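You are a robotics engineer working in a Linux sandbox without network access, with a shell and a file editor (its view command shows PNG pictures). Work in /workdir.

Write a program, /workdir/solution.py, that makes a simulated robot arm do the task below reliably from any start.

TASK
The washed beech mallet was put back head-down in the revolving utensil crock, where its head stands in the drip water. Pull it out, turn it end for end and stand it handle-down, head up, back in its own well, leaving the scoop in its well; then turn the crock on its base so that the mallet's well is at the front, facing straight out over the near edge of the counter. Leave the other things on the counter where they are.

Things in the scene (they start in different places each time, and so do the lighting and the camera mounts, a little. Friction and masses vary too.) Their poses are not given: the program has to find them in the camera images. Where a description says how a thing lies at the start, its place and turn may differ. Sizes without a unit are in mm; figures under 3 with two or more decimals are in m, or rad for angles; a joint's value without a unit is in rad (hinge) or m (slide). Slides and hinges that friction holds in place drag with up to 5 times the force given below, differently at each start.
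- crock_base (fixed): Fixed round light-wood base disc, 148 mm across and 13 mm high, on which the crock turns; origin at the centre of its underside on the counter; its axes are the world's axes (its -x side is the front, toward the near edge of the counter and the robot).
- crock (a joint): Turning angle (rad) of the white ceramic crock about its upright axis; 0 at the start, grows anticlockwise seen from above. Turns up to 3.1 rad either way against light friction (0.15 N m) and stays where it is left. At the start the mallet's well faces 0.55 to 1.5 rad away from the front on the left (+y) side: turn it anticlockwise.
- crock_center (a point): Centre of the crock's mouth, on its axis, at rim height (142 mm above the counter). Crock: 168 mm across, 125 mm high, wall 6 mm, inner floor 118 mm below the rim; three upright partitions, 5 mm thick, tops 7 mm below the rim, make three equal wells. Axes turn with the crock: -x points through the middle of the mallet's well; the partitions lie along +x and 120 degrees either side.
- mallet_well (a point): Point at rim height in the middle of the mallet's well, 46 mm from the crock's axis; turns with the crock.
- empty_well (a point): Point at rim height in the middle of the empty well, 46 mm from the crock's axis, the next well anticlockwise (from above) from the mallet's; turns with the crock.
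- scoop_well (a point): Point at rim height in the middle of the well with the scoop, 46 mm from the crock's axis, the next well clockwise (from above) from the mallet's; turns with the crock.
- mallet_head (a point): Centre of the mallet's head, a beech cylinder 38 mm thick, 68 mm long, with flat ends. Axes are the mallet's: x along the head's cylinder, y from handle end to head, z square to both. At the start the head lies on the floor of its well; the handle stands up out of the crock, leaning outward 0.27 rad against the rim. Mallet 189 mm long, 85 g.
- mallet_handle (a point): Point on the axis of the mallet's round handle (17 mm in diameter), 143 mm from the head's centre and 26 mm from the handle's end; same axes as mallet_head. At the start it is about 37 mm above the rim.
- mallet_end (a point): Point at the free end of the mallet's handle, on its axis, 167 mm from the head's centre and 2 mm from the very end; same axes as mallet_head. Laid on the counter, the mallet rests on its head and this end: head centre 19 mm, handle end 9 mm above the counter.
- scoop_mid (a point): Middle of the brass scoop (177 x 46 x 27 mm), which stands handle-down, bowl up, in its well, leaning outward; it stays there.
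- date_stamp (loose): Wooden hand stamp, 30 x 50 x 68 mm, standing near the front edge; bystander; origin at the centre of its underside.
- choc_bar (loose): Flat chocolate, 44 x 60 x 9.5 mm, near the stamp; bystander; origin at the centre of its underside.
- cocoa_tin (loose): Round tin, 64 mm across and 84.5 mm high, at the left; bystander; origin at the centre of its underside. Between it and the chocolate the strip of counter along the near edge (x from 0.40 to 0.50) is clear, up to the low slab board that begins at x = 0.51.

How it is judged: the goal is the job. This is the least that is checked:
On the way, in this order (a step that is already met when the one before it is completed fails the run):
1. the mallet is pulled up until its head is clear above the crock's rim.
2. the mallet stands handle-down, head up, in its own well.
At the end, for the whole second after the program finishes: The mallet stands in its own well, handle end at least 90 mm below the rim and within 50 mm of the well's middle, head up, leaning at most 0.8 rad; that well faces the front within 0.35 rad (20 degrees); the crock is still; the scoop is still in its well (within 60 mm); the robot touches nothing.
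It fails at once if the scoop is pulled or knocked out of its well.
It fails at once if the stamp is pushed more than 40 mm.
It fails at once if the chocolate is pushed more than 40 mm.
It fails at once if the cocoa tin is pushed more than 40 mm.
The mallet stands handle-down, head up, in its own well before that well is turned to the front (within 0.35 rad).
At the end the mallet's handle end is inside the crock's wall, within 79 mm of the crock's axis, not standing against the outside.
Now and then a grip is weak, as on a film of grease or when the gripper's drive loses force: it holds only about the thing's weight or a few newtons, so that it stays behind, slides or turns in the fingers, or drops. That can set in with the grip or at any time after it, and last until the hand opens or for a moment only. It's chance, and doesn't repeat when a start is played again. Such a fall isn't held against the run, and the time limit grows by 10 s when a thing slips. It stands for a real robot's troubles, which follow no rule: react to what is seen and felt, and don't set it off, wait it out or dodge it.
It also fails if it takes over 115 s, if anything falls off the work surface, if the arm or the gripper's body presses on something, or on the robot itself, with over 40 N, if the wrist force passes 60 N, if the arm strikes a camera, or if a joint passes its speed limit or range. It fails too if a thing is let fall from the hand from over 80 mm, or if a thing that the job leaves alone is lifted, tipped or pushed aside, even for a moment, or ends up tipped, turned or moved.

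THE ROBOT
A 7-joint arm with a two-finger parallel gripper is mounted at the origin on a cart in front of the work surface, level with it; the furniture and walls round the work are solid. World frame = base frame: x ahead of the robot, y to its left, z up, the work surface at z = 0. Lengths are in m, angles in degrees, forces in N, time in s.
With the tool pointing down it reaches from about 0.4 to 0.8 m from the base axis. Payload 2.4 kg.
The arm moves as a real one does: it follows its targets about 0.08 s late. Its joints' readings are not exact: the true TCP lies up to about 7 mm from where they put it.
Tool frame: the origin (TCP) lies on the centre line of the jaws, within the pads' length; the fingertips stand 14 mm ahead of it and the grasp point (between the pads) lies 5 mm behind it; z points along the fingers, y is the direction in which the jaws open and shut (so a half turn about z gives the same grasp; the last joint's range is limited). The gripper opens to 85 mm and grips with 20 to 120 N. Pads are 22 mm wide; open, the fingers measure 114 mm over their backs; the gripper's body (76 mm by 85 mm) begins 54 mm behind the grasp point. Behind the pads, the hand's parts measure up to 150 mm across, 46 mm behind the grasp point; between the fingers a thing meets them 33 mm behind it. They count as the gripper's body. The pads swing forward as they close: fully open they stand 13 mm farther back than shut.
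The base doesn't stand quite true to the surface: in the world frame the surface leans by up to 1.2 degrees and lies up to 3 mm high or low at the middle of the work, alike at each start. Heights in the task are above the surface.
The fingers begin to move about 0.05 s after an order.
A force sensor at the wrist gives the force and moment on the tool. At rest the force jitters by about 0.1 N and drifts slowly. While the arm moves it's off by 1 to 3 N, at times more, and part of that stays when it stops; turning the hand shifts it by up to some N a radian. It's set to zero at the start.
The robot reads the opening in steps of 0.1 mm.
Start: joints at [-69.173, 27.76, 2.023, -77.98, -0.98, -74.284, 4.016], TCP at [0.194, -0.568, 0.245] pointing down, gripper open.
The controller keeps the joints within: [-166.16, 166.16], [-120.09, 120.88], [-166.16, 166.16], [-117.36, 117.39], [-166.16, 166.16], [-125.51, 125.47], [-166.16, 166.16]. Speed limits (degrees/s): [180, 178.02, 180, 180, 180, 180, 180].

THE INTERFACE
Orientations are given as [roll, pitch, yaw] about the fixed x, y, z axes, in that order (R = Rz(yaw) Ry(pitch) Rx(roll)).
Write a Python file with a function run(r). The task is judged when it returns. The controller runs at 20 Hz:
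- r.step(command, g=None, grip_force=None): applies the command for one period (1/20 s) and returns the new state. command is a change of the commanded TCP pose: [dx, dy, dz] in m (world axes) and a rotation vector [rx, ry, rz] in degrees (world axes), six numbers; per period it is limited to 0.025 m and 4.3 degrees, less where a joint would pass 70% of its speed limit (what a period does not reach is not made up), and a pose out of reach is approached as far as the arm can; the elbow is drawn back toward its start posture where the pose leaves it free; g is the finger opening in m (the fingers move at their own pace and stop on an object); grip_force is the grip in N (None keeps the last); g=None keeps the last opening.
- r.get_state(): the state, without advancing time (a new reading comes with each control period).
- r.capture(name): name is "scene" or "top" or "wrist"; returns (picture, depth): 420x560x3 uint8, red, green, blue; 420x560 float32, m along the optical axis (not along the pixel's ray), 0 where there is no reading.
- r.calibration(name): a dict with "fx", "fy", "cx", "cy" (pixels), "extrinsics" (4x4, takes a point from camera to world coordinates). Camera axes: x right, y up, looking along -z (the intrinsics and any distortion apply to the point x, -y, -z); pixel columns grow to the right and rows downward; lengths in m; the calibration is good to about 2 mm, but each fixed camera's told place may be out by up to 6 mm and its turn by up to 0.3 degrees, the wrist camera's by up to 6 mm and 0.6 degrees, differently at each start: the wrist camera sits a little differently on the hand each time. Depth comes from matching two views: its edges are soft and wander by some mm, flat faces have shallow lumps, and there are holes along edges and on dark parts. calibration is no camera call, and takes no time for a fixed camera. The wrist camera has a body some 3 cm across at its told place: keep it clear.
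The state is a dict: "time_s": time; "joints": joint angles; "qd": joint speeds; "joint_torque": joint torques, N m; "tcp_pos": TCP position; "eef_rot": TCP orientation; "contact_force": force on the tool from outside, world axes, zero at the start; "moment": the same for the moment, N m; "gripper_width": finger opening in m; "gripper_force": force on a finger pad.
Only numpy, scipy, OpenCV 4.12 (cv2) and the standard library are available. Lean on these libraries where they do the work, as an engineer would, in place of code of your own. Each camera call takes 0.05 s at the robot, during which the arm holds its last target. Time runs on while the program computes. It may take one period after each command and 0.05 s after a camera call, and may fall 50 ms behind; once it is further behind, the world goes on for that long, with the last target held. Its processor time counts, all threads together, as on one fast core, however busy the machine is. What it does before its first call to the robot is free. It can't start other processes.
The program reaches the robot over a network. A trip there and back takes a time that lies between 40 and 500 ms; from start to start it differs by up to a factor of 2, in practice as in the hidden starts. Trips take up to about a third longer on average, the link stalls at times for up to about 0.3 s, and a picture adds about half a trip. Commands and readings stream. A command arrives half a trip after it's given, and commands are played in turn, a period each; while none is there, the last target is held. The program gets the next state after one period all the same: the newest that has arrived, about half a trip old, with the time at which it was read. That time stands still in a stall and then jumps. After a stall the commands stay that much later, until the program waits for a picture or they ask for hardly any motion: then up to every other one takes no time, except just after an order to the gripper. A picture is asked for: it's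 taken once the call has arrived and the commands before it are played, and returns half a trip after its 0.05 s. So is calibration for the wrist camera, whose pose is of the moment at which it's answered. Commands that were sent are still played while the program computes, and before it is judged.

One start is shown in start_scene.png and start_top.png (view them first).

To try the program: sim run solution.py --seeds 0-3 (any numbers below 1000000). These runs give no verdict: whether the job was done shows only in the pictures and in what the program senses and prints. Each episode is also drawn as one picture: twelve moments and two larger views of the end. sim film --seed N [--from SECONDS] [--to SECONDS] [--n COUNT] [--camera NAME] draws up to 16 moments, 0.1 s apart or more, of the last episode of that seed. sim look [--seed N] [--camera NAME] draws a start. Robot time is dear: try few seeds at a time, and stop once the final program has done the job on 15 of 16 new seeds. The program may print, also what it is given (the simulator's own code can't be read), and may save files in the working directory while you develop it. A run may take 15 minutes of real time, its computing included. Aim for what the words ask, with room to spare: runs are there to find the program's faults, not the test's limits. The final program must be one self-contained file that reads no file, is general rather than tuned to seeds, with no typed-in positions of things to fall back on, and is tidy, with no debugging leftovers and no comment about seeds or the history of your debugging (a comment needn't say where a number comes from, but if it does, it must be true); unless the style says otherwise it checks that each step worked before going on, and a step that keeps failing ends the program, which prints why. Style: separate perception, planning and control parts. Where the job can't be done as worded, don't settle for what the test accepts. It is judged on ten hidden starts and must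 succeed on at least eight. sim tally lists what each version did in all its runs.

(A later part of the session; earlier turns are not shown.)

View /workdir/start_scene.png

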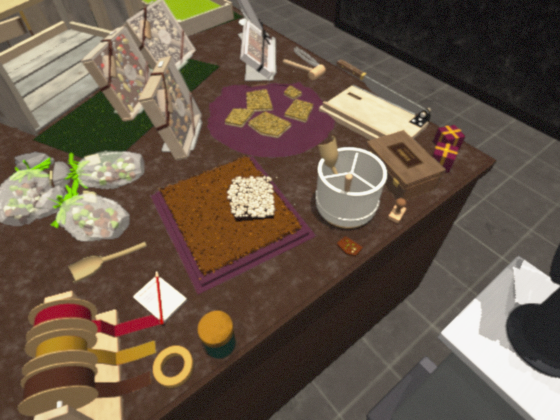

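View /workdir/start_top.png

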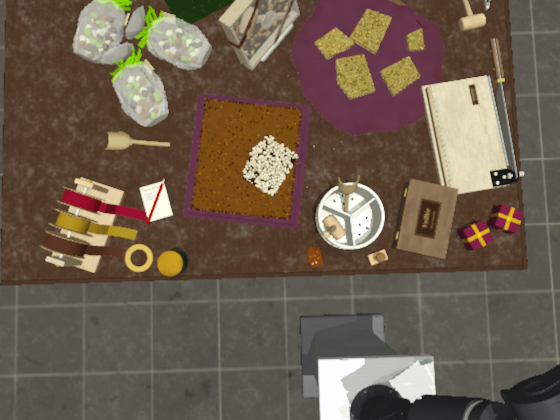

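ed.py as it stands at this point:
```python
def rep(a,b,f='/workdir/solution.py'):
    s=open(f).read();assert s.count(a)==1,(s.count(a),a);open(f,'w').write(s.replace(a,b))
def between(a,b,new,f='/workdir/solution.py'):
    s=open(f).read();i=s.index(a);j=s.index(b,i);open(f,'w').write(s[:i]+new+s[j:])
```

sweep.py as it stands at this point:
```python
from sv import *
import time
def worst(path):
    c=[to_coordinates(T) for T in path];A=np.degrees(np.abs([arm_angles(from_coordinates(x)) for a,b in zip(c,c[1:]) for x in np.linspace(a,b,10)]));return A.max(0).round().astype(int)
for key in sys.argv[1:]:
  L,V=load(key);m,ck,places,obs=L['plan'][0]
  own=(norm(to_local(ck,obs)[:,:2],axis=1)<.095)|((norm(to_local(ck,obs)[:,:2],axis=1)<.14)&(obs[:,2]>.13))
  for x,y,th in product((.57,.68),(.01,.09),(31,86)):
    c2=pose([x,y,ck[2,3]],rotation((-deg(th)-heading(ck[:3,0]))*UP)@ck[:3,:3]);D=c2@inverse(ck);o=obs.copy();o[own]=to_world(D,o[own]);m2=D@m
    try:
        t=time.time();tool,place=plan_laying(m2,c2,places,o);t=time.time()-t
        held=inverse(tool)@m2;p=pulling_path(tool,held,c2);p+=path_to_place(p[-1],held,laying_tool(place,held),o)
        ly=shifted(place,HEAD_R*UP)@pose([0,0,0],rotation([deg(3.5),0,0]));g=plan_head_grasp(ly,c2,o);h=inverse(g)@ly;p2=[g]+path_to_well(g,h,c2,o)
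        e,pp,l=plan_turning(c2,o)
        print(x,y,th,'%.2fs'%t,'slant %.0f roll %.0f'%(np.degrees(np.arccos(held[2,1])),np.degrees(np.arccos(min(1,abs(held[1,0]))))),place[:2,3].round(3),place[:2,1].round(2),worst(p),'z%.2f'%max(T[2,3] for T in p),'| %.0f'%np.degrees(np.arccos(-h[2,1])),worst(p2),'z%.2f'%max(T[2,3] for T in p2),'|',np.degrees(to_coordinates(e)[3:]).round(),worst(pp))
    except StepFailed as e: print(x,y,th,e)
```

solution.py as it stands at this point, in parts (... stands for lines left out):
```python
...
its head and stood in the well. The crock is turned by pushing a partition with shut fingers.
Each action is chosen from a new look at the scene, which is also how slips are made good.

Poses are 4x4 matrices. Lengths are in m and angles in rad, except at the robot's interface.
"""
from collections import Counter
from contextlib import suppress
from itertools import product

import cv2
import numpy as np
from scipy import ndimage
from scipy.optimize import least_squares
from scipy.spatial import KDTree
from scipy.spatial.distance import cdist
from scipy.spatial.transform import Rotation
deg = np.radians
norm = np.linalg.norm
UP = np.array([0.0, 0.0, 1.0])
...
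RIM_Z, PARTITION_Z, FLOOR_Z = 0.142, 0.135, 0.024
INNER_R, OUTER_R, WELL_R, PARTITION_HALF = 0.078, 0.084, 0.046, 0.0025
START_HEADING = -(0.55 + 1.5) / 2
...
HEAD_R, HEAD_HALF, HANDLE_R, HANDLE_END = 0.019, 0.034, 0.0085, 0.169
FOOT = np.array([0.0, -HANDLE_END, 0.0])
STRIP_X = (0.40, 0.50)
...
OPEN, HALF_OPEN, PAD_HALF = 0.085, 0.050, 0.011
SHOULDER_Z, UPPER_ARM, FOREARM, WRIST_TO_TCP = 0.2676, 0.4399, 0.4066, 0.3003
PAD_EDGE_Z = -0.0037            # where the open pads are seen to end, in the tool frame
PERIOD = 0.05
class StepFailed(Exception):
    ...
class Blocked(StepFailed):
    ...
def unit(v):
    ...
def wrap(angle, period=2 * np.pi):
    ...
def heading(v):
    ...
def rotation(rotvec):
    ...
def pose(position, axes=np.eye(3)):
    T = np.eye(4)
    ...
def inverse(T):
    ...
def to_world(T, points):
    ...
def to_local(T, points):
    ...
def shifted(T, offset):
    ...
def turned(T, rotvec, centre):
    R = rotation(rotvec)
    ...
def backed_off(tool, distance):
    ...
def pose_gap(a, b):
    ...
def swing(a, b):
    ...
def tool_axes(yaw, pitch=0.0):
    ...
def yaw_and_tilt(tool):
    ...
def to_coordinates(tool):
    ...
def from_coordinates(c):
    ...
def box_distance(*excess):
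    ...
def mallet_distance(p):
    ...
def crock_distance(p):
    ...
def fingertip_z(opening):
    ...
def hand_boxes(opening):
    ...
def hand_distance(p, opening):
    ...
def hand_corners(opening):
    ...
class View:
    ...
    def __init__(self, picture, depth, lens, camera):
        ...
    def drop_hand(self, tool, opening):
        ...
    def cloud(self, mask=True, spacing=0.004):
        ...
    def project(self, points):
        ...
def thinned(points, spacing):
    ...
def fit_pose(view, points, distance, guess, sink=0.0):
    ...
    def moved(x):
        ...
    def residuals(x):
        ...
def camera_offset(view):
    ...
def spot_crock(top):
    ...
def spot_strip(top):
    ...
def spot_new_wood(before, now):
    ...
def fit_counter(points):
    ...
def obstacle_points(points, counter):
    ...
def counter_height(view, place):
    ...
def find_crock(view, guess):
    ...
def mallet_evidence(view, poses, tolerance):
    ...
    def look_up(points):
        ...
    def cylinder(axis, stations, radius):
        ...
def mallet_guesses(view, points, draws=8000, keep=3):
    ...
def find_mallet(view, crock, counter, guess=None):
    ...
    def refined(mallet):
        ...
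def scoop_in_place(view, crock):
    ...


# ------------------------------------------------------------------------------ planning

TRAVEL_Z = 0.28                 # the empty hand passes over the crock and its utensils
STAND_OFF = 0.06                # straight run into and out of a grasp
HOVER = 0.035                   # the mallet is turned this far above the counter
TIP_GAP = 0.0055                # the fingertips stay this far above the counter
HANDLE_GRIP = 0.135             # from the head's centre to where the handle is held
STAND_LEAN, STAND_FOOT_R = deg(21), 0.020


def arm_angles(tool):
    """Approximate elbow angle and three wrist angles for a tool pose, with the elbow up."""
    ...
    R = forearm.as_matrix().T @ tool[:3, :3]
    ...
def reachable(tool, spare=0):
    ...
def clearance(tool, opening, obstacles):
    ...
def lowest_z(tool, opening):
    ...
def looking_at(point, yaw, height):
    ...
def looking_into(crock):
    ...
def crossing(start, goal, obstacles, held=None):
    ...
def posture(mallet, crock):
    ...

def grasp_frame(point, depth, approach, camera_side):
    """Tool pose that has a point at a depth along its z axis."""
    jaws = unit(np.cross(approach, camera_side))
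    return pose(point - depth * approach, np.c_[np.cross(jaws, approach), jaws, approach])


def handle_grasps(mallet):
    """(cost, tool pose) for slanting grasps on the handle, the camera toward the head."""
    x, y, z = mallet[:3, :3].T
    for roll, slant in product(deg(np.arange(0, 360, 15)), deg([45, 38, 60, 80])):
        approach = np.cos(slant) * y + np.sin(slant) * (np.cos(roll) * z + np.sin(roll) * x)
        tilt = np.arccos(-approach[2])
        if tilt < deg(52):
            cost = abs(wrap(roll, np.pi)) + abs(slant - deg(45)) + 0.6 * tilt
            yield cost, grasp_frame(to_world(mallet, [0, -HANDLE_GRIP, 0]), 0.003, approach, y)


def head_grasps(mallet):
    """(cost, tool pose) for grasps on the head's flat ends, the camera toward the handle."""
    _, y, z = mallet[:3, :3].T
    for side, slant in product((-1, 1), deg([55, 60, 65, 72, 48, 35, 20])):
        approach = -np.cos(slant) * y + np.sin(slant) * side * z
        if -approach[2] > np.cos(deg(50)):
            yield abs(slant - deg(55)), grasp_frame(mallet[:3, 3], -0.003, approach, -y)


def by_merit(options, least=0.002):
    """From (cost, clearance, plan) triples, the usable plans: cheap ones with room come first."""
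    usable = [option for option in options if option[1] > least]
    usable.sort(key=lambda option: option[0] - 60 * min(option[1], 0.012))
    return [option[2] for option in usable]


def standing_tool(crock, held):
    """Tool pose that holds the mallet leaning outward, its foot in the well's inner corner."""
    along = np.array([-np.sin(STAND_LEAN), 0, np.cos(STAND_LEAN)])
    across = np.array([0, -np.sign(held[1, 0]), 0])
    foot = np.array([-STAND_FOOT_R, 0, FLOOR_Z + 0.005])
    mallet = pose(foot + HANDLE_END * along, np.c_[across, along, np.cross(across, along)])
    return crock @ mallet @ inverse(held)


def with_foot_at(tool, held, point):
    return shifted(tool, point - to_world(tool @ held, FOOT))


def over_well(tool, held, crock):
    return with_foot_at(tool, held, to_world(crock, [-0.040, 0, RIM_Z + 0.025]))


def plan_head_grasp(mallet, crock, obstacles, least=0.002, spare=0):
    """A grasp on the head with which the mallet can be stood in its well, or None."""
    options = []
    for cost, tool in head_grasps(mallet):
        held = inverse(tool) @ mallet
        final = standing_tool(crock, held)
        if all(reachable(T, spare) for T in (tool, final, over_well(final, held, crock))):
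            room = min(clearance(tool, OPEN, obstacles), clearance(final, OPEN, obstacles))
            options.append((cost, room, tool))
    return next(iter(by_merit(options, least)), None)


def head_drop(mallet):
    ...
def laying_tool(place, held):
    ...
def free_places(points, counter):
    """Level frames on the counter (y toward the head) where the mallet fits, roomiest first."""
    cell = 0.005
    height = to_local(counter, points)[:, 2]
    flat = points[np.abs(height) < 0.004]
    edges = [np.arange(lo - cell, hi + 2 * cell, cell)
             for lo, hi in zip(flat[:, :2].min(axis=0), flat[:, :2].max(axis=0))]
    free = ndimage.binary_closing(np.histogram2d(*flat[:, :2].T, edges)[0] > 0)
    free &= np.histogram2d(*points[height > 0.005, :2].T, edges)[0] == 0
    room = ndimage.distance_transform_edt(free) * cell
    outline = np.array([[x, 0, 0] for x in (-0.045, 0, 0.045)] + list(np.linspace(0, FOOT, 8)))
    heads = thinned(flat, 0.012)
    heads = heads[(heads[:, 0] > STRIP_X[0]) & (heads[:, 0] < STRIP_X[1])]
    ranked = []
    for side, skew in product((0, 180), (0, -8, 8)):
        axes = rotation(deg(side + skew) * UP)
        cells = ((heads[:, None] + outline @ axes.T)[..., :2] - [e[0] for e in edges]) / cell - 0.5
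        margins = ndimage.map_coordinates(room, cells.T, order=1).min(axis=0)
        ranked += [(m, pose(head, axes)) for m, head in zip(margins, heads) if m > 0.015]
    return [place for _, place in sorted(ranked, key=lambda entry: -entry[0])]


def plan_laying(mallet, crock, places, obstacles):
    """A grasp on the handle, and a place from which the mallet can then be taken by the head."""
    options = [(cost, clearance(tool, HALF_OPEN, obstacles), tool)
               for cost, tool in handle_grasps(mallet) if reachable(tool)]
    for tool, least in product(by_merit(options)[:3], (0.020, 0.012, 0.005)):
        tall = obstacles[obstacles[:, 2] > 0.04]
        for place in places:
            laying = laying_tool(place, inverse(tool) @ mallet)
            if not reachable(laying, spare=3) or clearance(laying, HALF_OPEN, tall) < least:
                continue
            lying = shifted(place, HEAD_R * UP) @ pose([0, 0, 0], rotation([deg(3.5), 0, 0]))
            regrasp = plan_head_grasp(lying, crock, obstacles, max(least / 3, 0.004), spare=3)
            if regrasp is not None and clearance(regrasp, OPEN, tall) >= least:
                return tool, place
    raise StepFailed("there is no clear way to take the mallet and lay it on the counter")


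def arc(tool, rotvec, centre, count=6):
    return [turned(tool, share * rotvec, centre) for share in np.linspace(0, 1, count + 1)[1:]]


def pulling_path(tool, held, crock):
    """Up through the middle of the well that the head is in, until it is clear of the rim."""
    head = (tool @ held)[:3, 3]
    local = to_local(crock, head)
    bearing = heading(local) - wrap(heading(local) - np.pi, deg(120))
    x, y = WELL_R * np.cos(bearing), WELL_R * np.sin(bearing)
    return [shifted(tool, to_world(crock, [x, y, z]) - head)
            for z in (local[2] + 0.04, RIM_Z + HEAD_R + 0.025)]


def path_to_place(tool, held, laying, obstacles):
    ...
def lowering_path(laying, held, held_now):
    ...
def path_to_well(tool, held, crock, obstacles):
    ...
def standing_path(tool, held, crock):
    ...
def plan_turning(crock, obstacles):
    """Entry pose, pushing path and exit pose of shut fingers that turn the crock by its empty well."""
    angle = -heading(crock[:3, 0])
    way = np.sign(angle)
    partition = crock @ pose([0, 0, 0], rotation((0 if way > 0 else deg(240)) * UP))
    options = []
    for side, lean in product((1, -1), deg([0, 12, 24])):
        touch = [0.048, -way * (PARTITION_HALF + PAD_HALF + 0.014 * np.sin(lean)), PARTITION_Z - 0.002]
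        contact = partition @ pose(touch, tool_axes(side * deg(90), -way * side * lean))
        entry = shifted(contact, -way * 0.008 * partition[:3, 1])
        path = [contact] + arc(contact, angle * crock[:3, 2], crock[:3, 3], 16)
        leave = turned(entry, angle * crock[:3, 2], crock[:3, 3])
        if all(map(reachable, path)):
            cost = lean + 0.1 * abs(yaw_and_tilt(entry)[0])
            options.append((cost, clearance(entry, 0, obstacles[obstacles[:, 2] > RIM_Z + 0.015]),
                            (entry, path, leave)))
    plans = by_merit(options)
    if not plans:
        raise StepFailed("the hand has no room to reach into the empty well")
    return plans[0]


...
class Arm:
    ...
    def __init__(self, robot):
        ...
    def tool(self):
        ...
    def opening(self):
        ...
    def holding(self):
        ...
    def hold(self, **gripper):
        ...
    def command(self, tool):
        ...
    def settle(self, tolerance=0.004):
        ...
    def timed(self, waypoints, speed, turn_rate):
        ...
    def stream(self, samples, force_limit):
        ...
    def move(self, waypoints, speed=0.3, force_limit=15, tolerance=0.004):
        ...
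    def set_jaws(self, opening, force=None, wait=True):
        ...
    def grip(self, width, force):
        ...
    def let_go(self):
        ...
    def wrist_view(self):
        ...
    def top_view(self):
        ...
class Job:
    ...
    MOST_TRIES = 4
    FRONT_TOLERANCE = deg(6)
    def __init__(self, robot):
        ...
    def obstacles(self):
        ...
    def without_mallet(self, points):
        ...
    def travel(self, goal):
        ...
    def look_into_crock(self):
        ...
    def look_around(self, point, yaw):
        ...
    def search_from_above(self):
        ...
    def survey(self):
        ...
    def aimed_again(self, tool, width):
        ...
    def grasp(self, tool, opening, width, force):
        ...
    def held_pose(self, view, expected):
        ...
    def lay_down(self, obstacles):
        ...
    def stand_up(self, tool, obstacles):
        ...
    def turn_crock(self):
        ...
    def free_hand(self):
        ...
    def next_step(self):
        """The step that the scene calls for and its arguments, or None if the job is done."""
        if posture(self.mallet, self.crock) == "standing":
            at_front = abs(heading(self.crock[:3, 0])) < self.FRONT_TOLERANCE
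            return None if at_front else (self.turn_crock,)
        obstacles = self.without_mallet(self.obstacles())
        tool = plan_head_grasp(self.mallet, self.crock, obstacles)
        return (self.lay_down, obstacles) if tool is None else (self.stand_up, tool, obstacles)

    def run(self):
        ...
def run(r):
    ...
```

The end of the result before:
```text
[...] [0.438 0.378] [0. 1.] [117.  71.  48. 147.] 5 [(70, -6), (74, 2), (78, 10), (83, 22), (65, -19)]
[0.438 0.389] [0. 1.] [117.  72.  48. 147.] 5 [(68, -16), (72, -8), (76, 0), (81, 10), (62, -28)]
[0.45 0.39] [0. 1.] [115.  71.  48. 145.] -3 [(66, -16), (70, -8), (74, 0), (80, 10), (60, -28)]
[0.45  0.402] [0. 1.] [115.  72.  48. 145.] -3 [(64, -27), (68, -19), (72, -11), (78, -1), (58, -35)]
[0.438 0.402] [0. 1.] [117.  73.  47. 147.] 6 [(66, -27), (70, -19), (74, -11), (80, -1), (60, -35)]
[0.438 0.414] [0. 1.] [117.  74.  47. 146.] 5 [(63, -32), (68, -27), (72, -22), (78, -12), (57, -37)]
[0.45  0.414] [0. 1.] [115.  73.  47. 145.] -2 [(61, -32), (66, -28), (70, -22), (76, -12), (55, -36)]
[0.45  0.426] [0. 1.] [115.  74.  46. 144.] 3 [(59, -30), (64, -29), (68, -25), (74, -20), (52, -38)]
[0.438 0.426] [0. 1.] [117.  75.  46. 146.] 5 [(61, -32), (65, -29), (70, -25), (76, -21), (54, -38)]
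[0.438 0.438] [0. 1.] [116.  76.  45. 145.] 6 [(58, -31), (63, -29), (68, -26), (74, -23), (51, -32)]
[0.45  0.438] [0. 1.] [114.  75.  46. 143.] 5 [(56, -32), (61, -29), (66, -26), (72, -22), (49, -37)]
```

```bash
cd /workdir; python3 - <<'E'
from ed import *
between('def handle_grasps','def head_grasps','''def handle_grasps(mallet, slant):
    """(cost, tool pose) for grasps at a slant to the handle, the camera toward the head."""
    x, y, z = mallet[:3, :3].T
    for roll in deg(np.arange(0, 360, 15)):
        approach = np.cos(slant) * y + np.sin(slant) * (np.cos(roll) * z + np.sin(roll) * x)
        tilt = np.arccos(-approach[2])
        if tilt < deg(52):
            cost = abs(wrap(roll, np.pi)) + 0.6 * tilt
            yield cost, grasp_frame(to_world(mallet, [0, -HANDLE_GRIP, 0]), 0.003, approach, y)


''')
between('def by_merit','def standing_tool','''def best_of(options):
    """Of (cost, room, plan) triples, a cheap plan with room to spare and its room, or (None, 0)."""
    usable = [option for option in options if option[1] > 0.002]
    _, room, plan = min(usable, key=lambda o: o[0] - 60 * min(o[1], 0.015), default=(0, 0, None))
    return plan, room


''')
rep('obstacles, least=0.002, spare=0)','obstacles, spare=0)')
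rep('stood in its well, or None."""','stood in its well, and the room it has."""')
rep('return next(iter(by_merit(options, least)), None)','return best_of(options)')
rep('tool = plan_head_grasp(self','tool, _ = plan_head_grasp(self')
between('    plans = by_merit(options)','# ----','''    plan, _ = best_of(options)
    if plan is None:
        raise StepFailed("the hand has no room to reach into the empty well")
    return plan


''')
between('    options = [(cost, clearance(tool, HALF_OPEN','    raise StepFailed("there is no clear way','''    tall = obstacles[obstacles[:, 2] > 0.04]
    lift = CLEAR_Z - mallet[2, 3] if posture(mallet, crock) == "head down" else HOVER

    @cache
    def grasp(slant):
        return best_of((cost, clearance(tool, HALF_OPEN, obstacles), tool)
                       for cost, tool in handle_grasps(mallet, slant)
                       if reachable(tool) and reachable(shifted(tool, lift * UP)))[0]

    @cache
    def room_to_lay(slant, index):
        tool = laying_tool(places[index], inverse(grasp(slant)) @ mallet)
        return clearance(tool, HALF_OPEN, tall) if reachable(tool, spare=3) else 0

    @cache
    def room_to_regrasp(index):
        lying = places[index] @ pose(HEAD_R * UP, rotation([deg(3.5), 0, 0]))
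        return plan_head_grasp(lying, crock, obstacles, spare=3)[1]

    for least, slant in product((0.015, 0.010, 0.005), deg([45, 53, 60, 38, 80])):
        for index, place in enumerate(places if grasp(slant) is not None else []):
            if room_to_lay(slant, index) > 1.3 * least and room_to_regrasp(index) > least:
                return grasp(slant), place
''')
rep('from itertools','from functools import cache\nfrom itertools')
rep('(local[2] + 0.04, RIM_Z + HEAD_R + 0.025)','(local[2] + 0.04, CLEAR_Z)')
rep('TIP_GAP = 0.0055 ','CLEAR_Z = 0.186                 # the head\'s centre when it is well clear of the rim\nTIP_GAP = 0.0055 ')
rep('heads = thinned(flat, 0.012)','heads = to_world(counter, thinned(to_local(counter, flat) * [1, 1, 0], 0.012))')
rep('g=plan_head_grasp(ly,c2,o)','g=plan_head_grasp(ly,c2,o)[0]','sweep.py')
E
python3 sweep.py 472333 471599
cat > inj.py <<'E'
VERB=False
PLAN=%s
def _step(s,*a,**k):
    o=s.r.step(*a,**k);LOG['st'].append(o)
    kind=PLAN.get(KEY[0]);w=o['gripper_width'];p=o['tcp_pos'];f=o['gripper_force']
    if f>15 and not FIRED:
        h=.01<w<.02;H=.06<w<.07
        if {'top1':h and p[2]>.30,'mid1':h and p[2]>.3 and p[0]<.535,'mid2':H and p[2]>.3 and p[0]>.47,'up2':H and p[2]>.15,'end2':H and p[2]>.3 and p[0]>.52}.get(kind):
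            FIRED.append(1);print(_t(),'INJECT',kind);s.r.step(np.zeros(6),g=w+.014)
            for i in range(7): s.r.step(np.zeros(6))
            s.r.step(np.zeros(6),g=0)
    return o
_P.step=_step;FIRED=[];KEY=[0];_run2=run
def run(r):
    KEY[0]=int(abs(r.calibration('top')['extrinsics'][0][3])*1e6);_run2(r)
E
mk(){ cat solution.py tail.py > dbg.py; sed "s/%s/$1/" inj.py >> dbg.py; }
mk "{470347:'top1',470134:'mid1',456337:'mid2',446679:'end2'}"; sim run dbg.py --seeds 0,1,2,5 > o.txt; cut -c1-240 o.txt | grep -v -e counter_h -e free_pl -e fit_c -e camera_off
```

```text
0.57 0.01 31 1.20s slant 53 roll 0 [0.461 0.176] [-0. -1.] [111  46 114 146] z0.32 | 65 [113  38 118 113] z0.32 | [59.  1. -1.] [84  1 62 92]
0.57 0.01 86 0.03s slant 45 roll 0 [0.462 0.162] [ 0.14 -0.99] [106  35  84 146] z0.32 | 72 [111  49 114 107] z0.32 | [ 4.  1. -1.] [94  1 61 92]
0.57 0.09 31 2.89s slant 60 roll 0 [0.438 0.21 ] [ 0.14 -0.99] [111  52 118 144] z0.32 | 65 [113  37 117 116] z0.32 | [59.  1. -1.] [84  1 63 85]
0.57 0.09 86 3.67s slant 60 roll 0 [0.438 0.21 ] [ 0.14 -0.99] [111  52  83 144] z0.32 | 72 [113  52 113 102] z0.32 | [ 4.  1. -1.] [94  1 61 84]
0.68 0.01 31 0.02s slant 45 roll 0 [0.462 0.162] [ 0.14 -0.99] [106  35 119 146] z0.32 | 55 [110  46 122 133] z0.32 | [59.  1. -1.] [59  1 74 91]
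0.68 0.01 86 0.03s slant 45 roll 0 [0.462 0.162] [ 0.14 -0.99] [106  35  91 146] z0.32 | 55 [110  46 111 133] z0.32 | [ 4.  1. -1.] [72  1 72 91]
0.68 0.09 31 0.03s slant 45 roll 0 [0.462 0.162] [ 0.14 -0.99] [106  35 118 146] z0.32 | 55 [110  46 120 133] z0.32 | [59.  1. -1.] [59  1 74 85]
0.68 0.09 86 0.03s slant 45 roll 0 [0.462 0.162] [ 0.14 -0.99] [106  35  88 146] z0.32 | 55 [110  46 111 133] z0.32 | [ 4.  1. -1.] [72  1 72 85]
0.57 0.01 31 0.21s slant 45 roll 0 [0.45  0.174] [ 0.14 -0.99] [109  36 107 147] z0.32 | 65 [113  36 118 119] z0.32 | [59.  1. -1.] [84  1 62 91]
0.57 0.01 86 0.03s slant 45 roll 0 [0.462 0.162] [ 0.14 -0.99] [107  35  84 146] z0.32 | 72 [111  49 114 107] z0.32 | [ 4.  1. -1.] [94  1 61 91]
0.57 0.09 31 1.41s slant 45 roll 0 [0.437 0.222] [ 0.14 -0.99] [109  37 105 148] z0.32 | 65 [113  38 117 115] z0.32 | [59.  1. -1.] [84  1 62 84]
0.57 0.09 86 1.50s slant 45 roll 0 [0.437 0.222] [ 0.14 -0.99] [109  37  89 148] z0.32 | 72 [112  52 113 101] z0.32 | [ 4.  1. -1.] [94  1 61 84]
0.68 0.01 31 0.03s slant 45 roll 0 [0.462 0.162] [ 0.14 -0.99] [107  35 119 146] z0.32 | 55 [110  46 122 134] z0.32 | [59.  1. -1.] [59  1 74 91]
0.68 0.01 86 0.03s slant 45 roll 0 [0.462 0.162] [ 0.14 -0.99] [107  35  90 146] z0.32 | 55 [110  46 111 134] z0.32 | [ 4.  1. -1.] [72  1 72 91]
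0.68 0.09 31 0.03s slant 45 roll 0 [0.462 0.162] [ 0.14 -0.99] [107  35 117 146] z0.32 | 55 [110  46 120 134] z0.32 | [59.  1. -1.] [59  1 74 85]
0.68 0.09 86 0.03s slant 45 roll 0 [0.462 0.162] [ 0.14 -0.99] [107  35  86 146] z0.32 | 55 [110  46 111 134] z0.32 | [ 4.  1. -1.] [72  1 72 85]
seed 0: ran (69.15 s, 0.69 s of it while the program computed)
  peaks (forces smoothed over 0.04 s; joint_speed as a share of its limit): {'wrist_N': 13.3, 'joint_speed': 0.52}
  printed:
    key 470347
    7.2 find_crock (0.11s) (array([ 0.6043,  0.0453, -0.0028]), array([-0.008 , -0.0202,  0.9998]), '-52.7')
    7.4 find_mallet (0.24s) ('head', array([0.5783, 0.079 , 0.0398]), 'y', array([ 0.1784, -0.1896, -0.9655]), 'xz 0.03', 'head down', 'footC', array([-0.0886, -0.001 ,  0.2048]), array([1., 1.]), None)
    7.4 plan_laying (0.10s) (None, array([-0.2821,  0.4135, -0.8657]), array([ 0.4619,  0.162 , -0.0032]), array([ 0.1392, -0.9903,  0.    ]))
    13.0 INJECT top1
    The step 'lay down' failed: the mallet slipped out of the fingers.
    17.8 find_crock (0.11s) (array([ 0.604 ,  0.0457, -0.0036]), array([-0.006 , -0.0213,  0.9998]), '-52.4')
    17.9 find_mallet (0.08s) ('head', array([0.575 , 0.0893, 0.0397]), 'y', array([ 0.0891, -0.1426, -0.9858]), 'xz 0.01', 'head down', 'footC', array([-0.0833,  0.0101,  0.2086]), array([1., 1.]), array([-0.0033,  0.0103, -0.0001]))
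    17.9 plan_laying (0.05s) (None, array([-0.2707,  0.5112, -0.8157]), array([ 0.4619,  0.15  , -0.0035]), array([ 0.1392, -0.9903,  0.    ]))
    24.7 find_mallet (0.05s) ('head', array([0.5777, 0.0772, 0.1849]), 'y', array([ 0.1077, -0.1469, -0.9833]), 'xz 0.02', 'lying', 'footC', array([-0.0765,  0.0053,  0.3536]), array([1., 1.]), array([ 0.0026, -0.0011,  0.0015]))
    28.9 find_mallet (0.04s) ('head', array([0.4631, 0.1502, 0.0546]), 'y', array([ 0.1474, -0.989 ,  0.0075]), 'xz 0.01', 'lying', 'footC', array([-0.3171,  0.0353,  0.052 ]), array([1., 1.]), array([-0.0005, -0.    , -0.0006]))
    35.5 find_crock (0.11s) (array([ 0.604 ,  0.0454, -0.0033]), array([-0.005 , -0.0175,  0.9998]), '-52.6')
    35.5 find_mallet (0.10s) ('head', array([0.4618, 0.157 , 0.0161]), 'y', array([ 0.1373, -0.9897,  0.0397]), 'xz -0.00', 'lying', 'footC', array([-0.3222,  0.0379,  0.0086]), array([1., 1.]), array([-0.0001,  0.007 , -0.0012]))
    39.4 find_mallet (0.08s) ('head', array([0.4623, 0.1539, 0.0169]), 'y', array([ 0.1473, -0.987 ,  0.064 ]), 'xz 0.01', 'lying', 'footC', array([-0.32  ,  0.0348,  0.0054]), array([1. , 0.6]), array([ 0.0005, -0.0031,  0.0008]))
    46.8 find_mallet (0.07s) ('head', array([0.5417, 0.1196, 0.3228]), 'y', array([-0.2182,  0.2703,  0.9377]), 'xz 0.01', 'lying', 'footC', array([-0.04  , -0.0004,  0.1672]), array([1. , 0.6]), array([ 0.0004, -0.0001,  0.    ]))
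    54.1 find_crock (0.10s) (array([ 0.604 ,  0.0458, -0.0033]), array([-0.0058, -0.0203,  0.9998]), '-52.7')
    54.2 find_mallet (0.07s) ('head', array([0.5526, 0.1146, 0.1774]), 'y', array([-0.2441,  0.3391,  0.9085]), 'xz -0.02', 'standing', 'footC', array([-0.0156, -0.0007,  0.027 ]), array([1. , 0.9]), array([-0.0017,  0.0083, -0.007 ]))
    67.6 find_crock (0.10s) (array([ 0.6019,  0.0477, -0.0031]), array([ 0.0004, -0.0247,  0.9997]), '2.5')
    67.7 find_mallet (0.09s) ('head', array([0.5132, 0.0441, 0.1762]), 'y', array([-0.4305, -0.0147,  0.9025]), 'xz -0.01', 'standing', 'footC', array([-0.0159,  0.0002,  0.0269]), array([1. , 0.9]), array([-0.0017, -0.002 ,  0.0005]))
    Done: the mallet stands head up in its well, and the well faces the front.
seed 1: stopped at 24.00 s: the force at the wrist passed 60 N (24.0 s, 0.57 s of it while the program computed)
  peaks (forces smoothed over 0.04 s; joint_speed as a share of its limit): {'wrist_N': 61.06, 'joint_speed': 0.38}
  printed:
    key 470134
    6.8 find_crock (0.12s) (array([ 0.6635,  0.0176, -0.0034]), array([ 0.003 , -0.0172,  0.9998]), '-40.4')
    6.9 find_mallet (0.27s) ('head', array([0.6322, 0.0462, 0.039 ]), 'y', array([ 0.2125, -0.1502, -0.9655]), 'xz 0.02', 'head down', 'footC', array([-0.0889, -0.0002,  0.2044]), array([1., 1.]), None)
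    6.9 plan_laying (0.03s) (None, array([-0.3813,  0.3225, -0.8664]), array([ 0.4741,  0.1501, -0.0035]), array([ 0.1392, -0.9903,  0.    ]))
    13.4 find_mallet (0.06s) ('head', array([0.6296, 0.044 , 0.1847]), 'y', array([ 0.214 , -0.1535, -0.9647]), 'xz 0.02', 'lying', 'footC', array([-0.0919, -0.0016,  0.35  ]), array([1., 1.]), array([ 0.0005, -0.0003,  0.0013]))
    14.4 INJECT mid1
    The step 'lay down' failed: the mallet slipped out of the fingers.
    19.3 find_crock (0.07s) (array([ 0.6634,  0.0182, -0.0042]), array([-0.0001, -0.0183,  0.9998]), '-40.8')
    19.4 find_mallet (0.50s) ('head', array([ 0.5987, -0.1398,  0.0585]), 'y', array([ 0.8602, -0.4963, -0.1176]), 'xz 0.01', 'lying', 'footC', array([-0.1117, -0.1922,  0.0839]), array([0.6667, 0.4   ]), array([-0.0335, -0.186 ,  0.0195]))
    19.4 plan_laying (0.05s) (None, array([-0.1809, -0.4572, -0.8708]), array([ 0.462 ,  0.1621, -0.0031]), array([ 0.1392, -0.9903,  0.    ]))
    21.7 find_mallet (0.61s) None
seed 2: ran (68.21 s, 0.82 s of it while the program computed)
  peaks (forces smoothed over 0.04 s; joint_speed as a share of its limit): {'wrist_N': 8.16, 'joint_speed': 0.52}
  printed:
    key 456337
    6.6 find_crock (0.12s) (array([ 0.6524,  0.0515, -0.0005]), array([ 0.0035, -0.0135,  0.9999]), '-40.9')
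    6.7 find_mallet (0.31s) ('head', array([0.6201, 0.0792, 0.0416]), 'y', array([ 0.2062, -0.1646, -0.9646]), 'xz 0.01', 'head down', 'footC', array([-0.0895, -0.0004,  0.2042]), array([1., 1.]), None)
    6.7 plan_laying (0.04s) (None, array([-0.3675,  0.3328, -0.8684]), array([ 0.4739,  0.1382, -0.0003]), array([ 0.1392, -0.9903,  0.    ]))
    12.7 find_mallet (0.06s) ('head', array([0.6194, 0.0783, 0.1868]), 'y', array([ 0.2083, -0.1666, -0.9638]), 'xz 0.01', 'lying', 'footC', array([-0.0915, -0.0004,  0.3492]), array([1., 1.]), array([ 0.0011, -0.0008,  0.0005]))
    16.4 find_mallet (0.06s) ('head', array([0.4739, 0.1381, 0.0573]), 'y', array([ 0.1346, -0.9909,  0.0003]), 'xz -0.01', 'lying', 'footC', array([-0.3192,  0.0606,  0.0536]), array([1., 1.]), array([-0.0001,  0.0001, -0.0004]))
    22.8 find_crock (0.08s) (array([ 0.6526,  0.0512, -0.0009]), array([ 0.0018, -0.0162,  0.9999]), '-40.4')
    22.8 find_mallet (0.08s) ('head', array([0.4733, 0.1422, 0.0187]), 'y', array([ 0.1425, -0.9885,  0.0513]), 'xz 0.01', 'lying', 'footC', array([-0.3222,  0.0649,  0.0064]), array([0.8333, 1.    ]), array([-0.0006,  0.004 ,  0.0016]))
    26.6 find_mallet (0.08s) ('head', array([0.4773, 0.1406, 0.0183]), 'y', array([ 0.1422, -0.9884,  0.0525]), 'xz -0.00', 'lying', 'footC', array([-0.3181,  0.0663,  0.0057]), array([1. , 0.8]), array([ 0.004 , -0.0016, -0.0004]))
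    30.6 INJECT mid2
    The step 'stand up' failed: the mallet slipped out of the fingers.
    36.8 find_crock (0.10s) (array([ 0.6524,  0.0519, -0.0013]), array([ 0.0049, -0.0163,  0.9999]), '-41.7')
    36.9 find_mallet (0.40s) ('head', array([0.4249, 0.1173, 0.0183]), 'y', array([ 0.5754, -0.8117,  0.0999]), 'xz -0.01', 'lying', 'footC', array([-0.3773, -0.0647, -0.0022]), array([0.5, 0.6]), array([-0.0524, -0.0233, -0.    ]))
    41.1 find_mallet (0.07s) ('head', array([0.4283, 0.1165, 0.0176]), 'y', array([ 0.5585, -0.8223,  0.109 ]), 'xz -0.01', 'lying', 'footC', array([-0.3732, -0.0598, -0.0044]), array([1. , 0.8]), array([ 0.0035, -0.0009, -0.0007]))
    48.4 find_mallet (0.07s) ('head', array([0.5785, 0.1139, 0.3252]), 'y', array([-0.2599,  0.2224,  0.9397]), 'xz 0.01', 'lying', 'footC', array([-0.041 , -0.0002,  0.1671]), array([1. , 0.7]), array([-0.0003,  0.0003,  0.0001]))
    54.9 find_crock (0.09s) (array([ 0.6528,  0.0515, -0.0009]), array([ 0.0014, -0.0104,  0.9999]), '-41.3')
    55.0 find_mallet (0.09s) ('head', array([0.5861, 0.1076, 0.1787]), 'y', array([-0.3281,  0.2658,  0.9065]), 'xz 0.01', 'standing', 'footC', array([-0.0161,  0.0012,  0.0262]), array([1. , 0.9]), array([-0.0068,  0.0053, -0.0069]))
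    66.7 find_crock (0.10s) (array([ 0.6541,  0.0526, -0.001 ]), array([-0.0043, -0.019 ,  0.9998]), '1.1')
    66.8 find_mallet (0.05s) ('head', array([0.5649, 0.0506, 0.1775]), 'y', array([-0.4311, -0.0097,  0.9023]), 'xz -0.00', 'standing', 'footC', array([-0.0163,  0.0005,  0.0261]), array([1. , 0.9]), array([ 0.0004,  0.0016, -0.0006]))
    Done: the mallet stands head up in its well, and the well faces the front.
seed 5: ran (83.53 s, 1.47 s of it while the program computed)
  peaks (forces smoothed over 0.04 s; joint_speed as a share of its limit): {'wrist_N': 8.94, 'joint_speed': 0.52}
  printed:
    key 446679
    6.3 find_crock (0.13s) (array([ 0.6516,  0.0681, -0.0029]), array([ 0.0068, -0.0148,  0.9999]), '-64.3')
    6.4 find_mallet (0.34s) ('head', array([0.6336, 0.1066, 0.04  ]), 'y', array([ 0.1213, -0.2263, -0.9665]), 'xz 0.01', 'head down', 'footC', array([-0.0891, -0.0014,  0.2048]), array([1., 1.]), None)
    6.4 plan_laying (0.04s) (None, array([-0.2172,  0.4526, -0.8648]), array([ 0.4739,  0.1499, -0.0039]), array([ 0.1392, -0.9903,  0.    ]))
    12.3 find_mallet (0.05s) ('head', array([0.6333, 0.1062, 0.1852]), 'y', array([ 0.1219, -0.2299, -0.9656]), 'xz 0.00', 'lying', 'footC', array([-0.0919, -0.0016,  0.3499]), array([1., 1.]), array([ 0.0003, -0.0008,  0.0011]))
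    16.0 find_mallet (0.07s) ('head', array([0.4737, 0.15  , 0.0534]), 'y', array([ 0.1356, -0.9908,  0.0014]), 'xz -0.01', 'lying', 'footC', array([-0.3126, -0.0728,  0.051 ]), array([1., 1.]), array([-0.0001,  0.0002, -0.0004]))
    21.4 find_crock (0.09s) (array([ 0.6514,  0.0665, -0.0035]), array([ 0.0072, -0.0067,  1.    ]), '-64.2')
    21.5 find_mallet (0.08s) ('head', array([0.4722, 0.1556, 0.0162]), 'y', array([ 0.1447, -0.9882,  0.0497]), 'xz -0.00', 'lying', 'footC', array([-0.3192, -0.0718,  0.0081]), array([1. , 0.8]), array([-0.0017,  0.0056, -0.0005]))
    25.4 find_mallet (0.05s) ('head', array([0.4762, 0.154 , 0.0176]), 'y', array([ 0.1447, -0.9879,  0.0555]), 'xz -0.00', 'lying', 'footC', array([-0.3161, -0.069 ,  0.0086]), array([1. , 0.7]), array([ 0.004 , -0.0016,  0.0014]))
    30.2 INJECT end2
    The step 'stand up' failed: the mallet slipped out of the fingers.
    35.5 find_crock (0.08s) (array([ 0.6521,  0.0679, -0.0036]), array([ 0.0006, -0.0096,  1.    ]), '-63.7')
    35.7 find_mallet (0.45s) ('head', array([0.4799, 0.1961, 0.0163]), 'y', array([-0.8485, -0.4   , -0.3465]), 'xz 0.04', 'lying', 'footC', array([-0.189 ,  0.0611,  0.0766]), array([0.6667, 1.    ]), array([ 0.0036,  0.0421, -0.0013]))
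    35.7 plan_laying (0.07s) (None, array([ 0.0191,  0.3399, -0.9403]), array([ 0.4739,  0.1499, -0.0039]), array([ 0.1392, -0.9903,  0.    ]))
    38.9 find_mallet (0.65s) None
    42.6 find_mallet (0.37s) None
    45.6 find_mallet (0.53s) None
    50.8 find_crock (0.10s) (array([ 0.6521,  0.0668, -0.0036]), array([-0.001 , -0.0056,  1.    ]), '-63.4')
    50.9 find_mallet (0.08s) ('head', array([0.4751, 0.1554, 0.0162]), 'y', array([ 0.166 , -0.9848,  0.0515]), 'xz 0.01', 'lying', 'footC', array([-0.3199, -0.0691,  0.0099]), array([1. , 0.9]), array([ 0.0012,  0.0055, -0.0019]))
    55.3 find_mallet (0.09s) ('head', array([0.4799, 0.1535, 0.0177]), 'y', array([ 0.164 , -0.9848,  0.0575]), 'xz -0.00', 'lying', 'footC', array([-0.3159, -0.0653,  0.0104]), array([1. , 0.7]), array([ 0.0049, -0.0018,  0.0014]))
    62.2 find_mallet (0.08s) ('head', array([0.6059, 0.1567, 0.3201]), 'y', array([-0.1239,  0.2424,  0.9622]), 'xz 0.00', 'lying', 'footC', array([-0.0558, -0.0001,  0.1609]), array([1. , 0.7]), array([-0.0007,  0.0015, -0.0017]))
    69.3 find_crock (0.11s) (array([ 0.6511,  0.0684, -0.0036]), array([ 0.0073, -0.0098,  0.9999]), '-63.7')
    69.3 find_mallet (0.07s) ('head', array([0.6121, 0.145 , 0.178 ]), 'y', array([-0.1881,  0.3683,  0.9105]), 'xz -0.00', 'standing', 'footC', array([-0.0164, -0.0001,  0.0275]), array([1. , 0.9]), array([-0.0034,  0.0072, -0.0055]))
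    82.0 find_crock (0.09s) (array([ 0.6525,  0.0688, -0.0034]), array([ 0.0032, -0.0131,  0.9999]), '1.4')
    82.1 find_mallet (0.07s) ('head', array([0.5642, 0.0617, 0.1765]), 'y', array([-0.4283, -0.0368,  0.9029]), 'xz 0.00', 'standing', 'footC', array([-0.016 , -0.0001,  0.0272]), array([1. , 0.9]), array([-0.0001, -0.0036, -0.0011]))
    Done: the mallet stands head up in its well, and the well faces the front.
seed 0 drawn, picture: /workdir/pics/film_20_0.png
seed 1 drawn, picture: /workdir/pics/film_20_1.png
seed 2 drawn, picture: /workdir/pics/film_20_2.png
seed 5 drawn, picture: /workdir/pics/film_20_5.png
4 run
```

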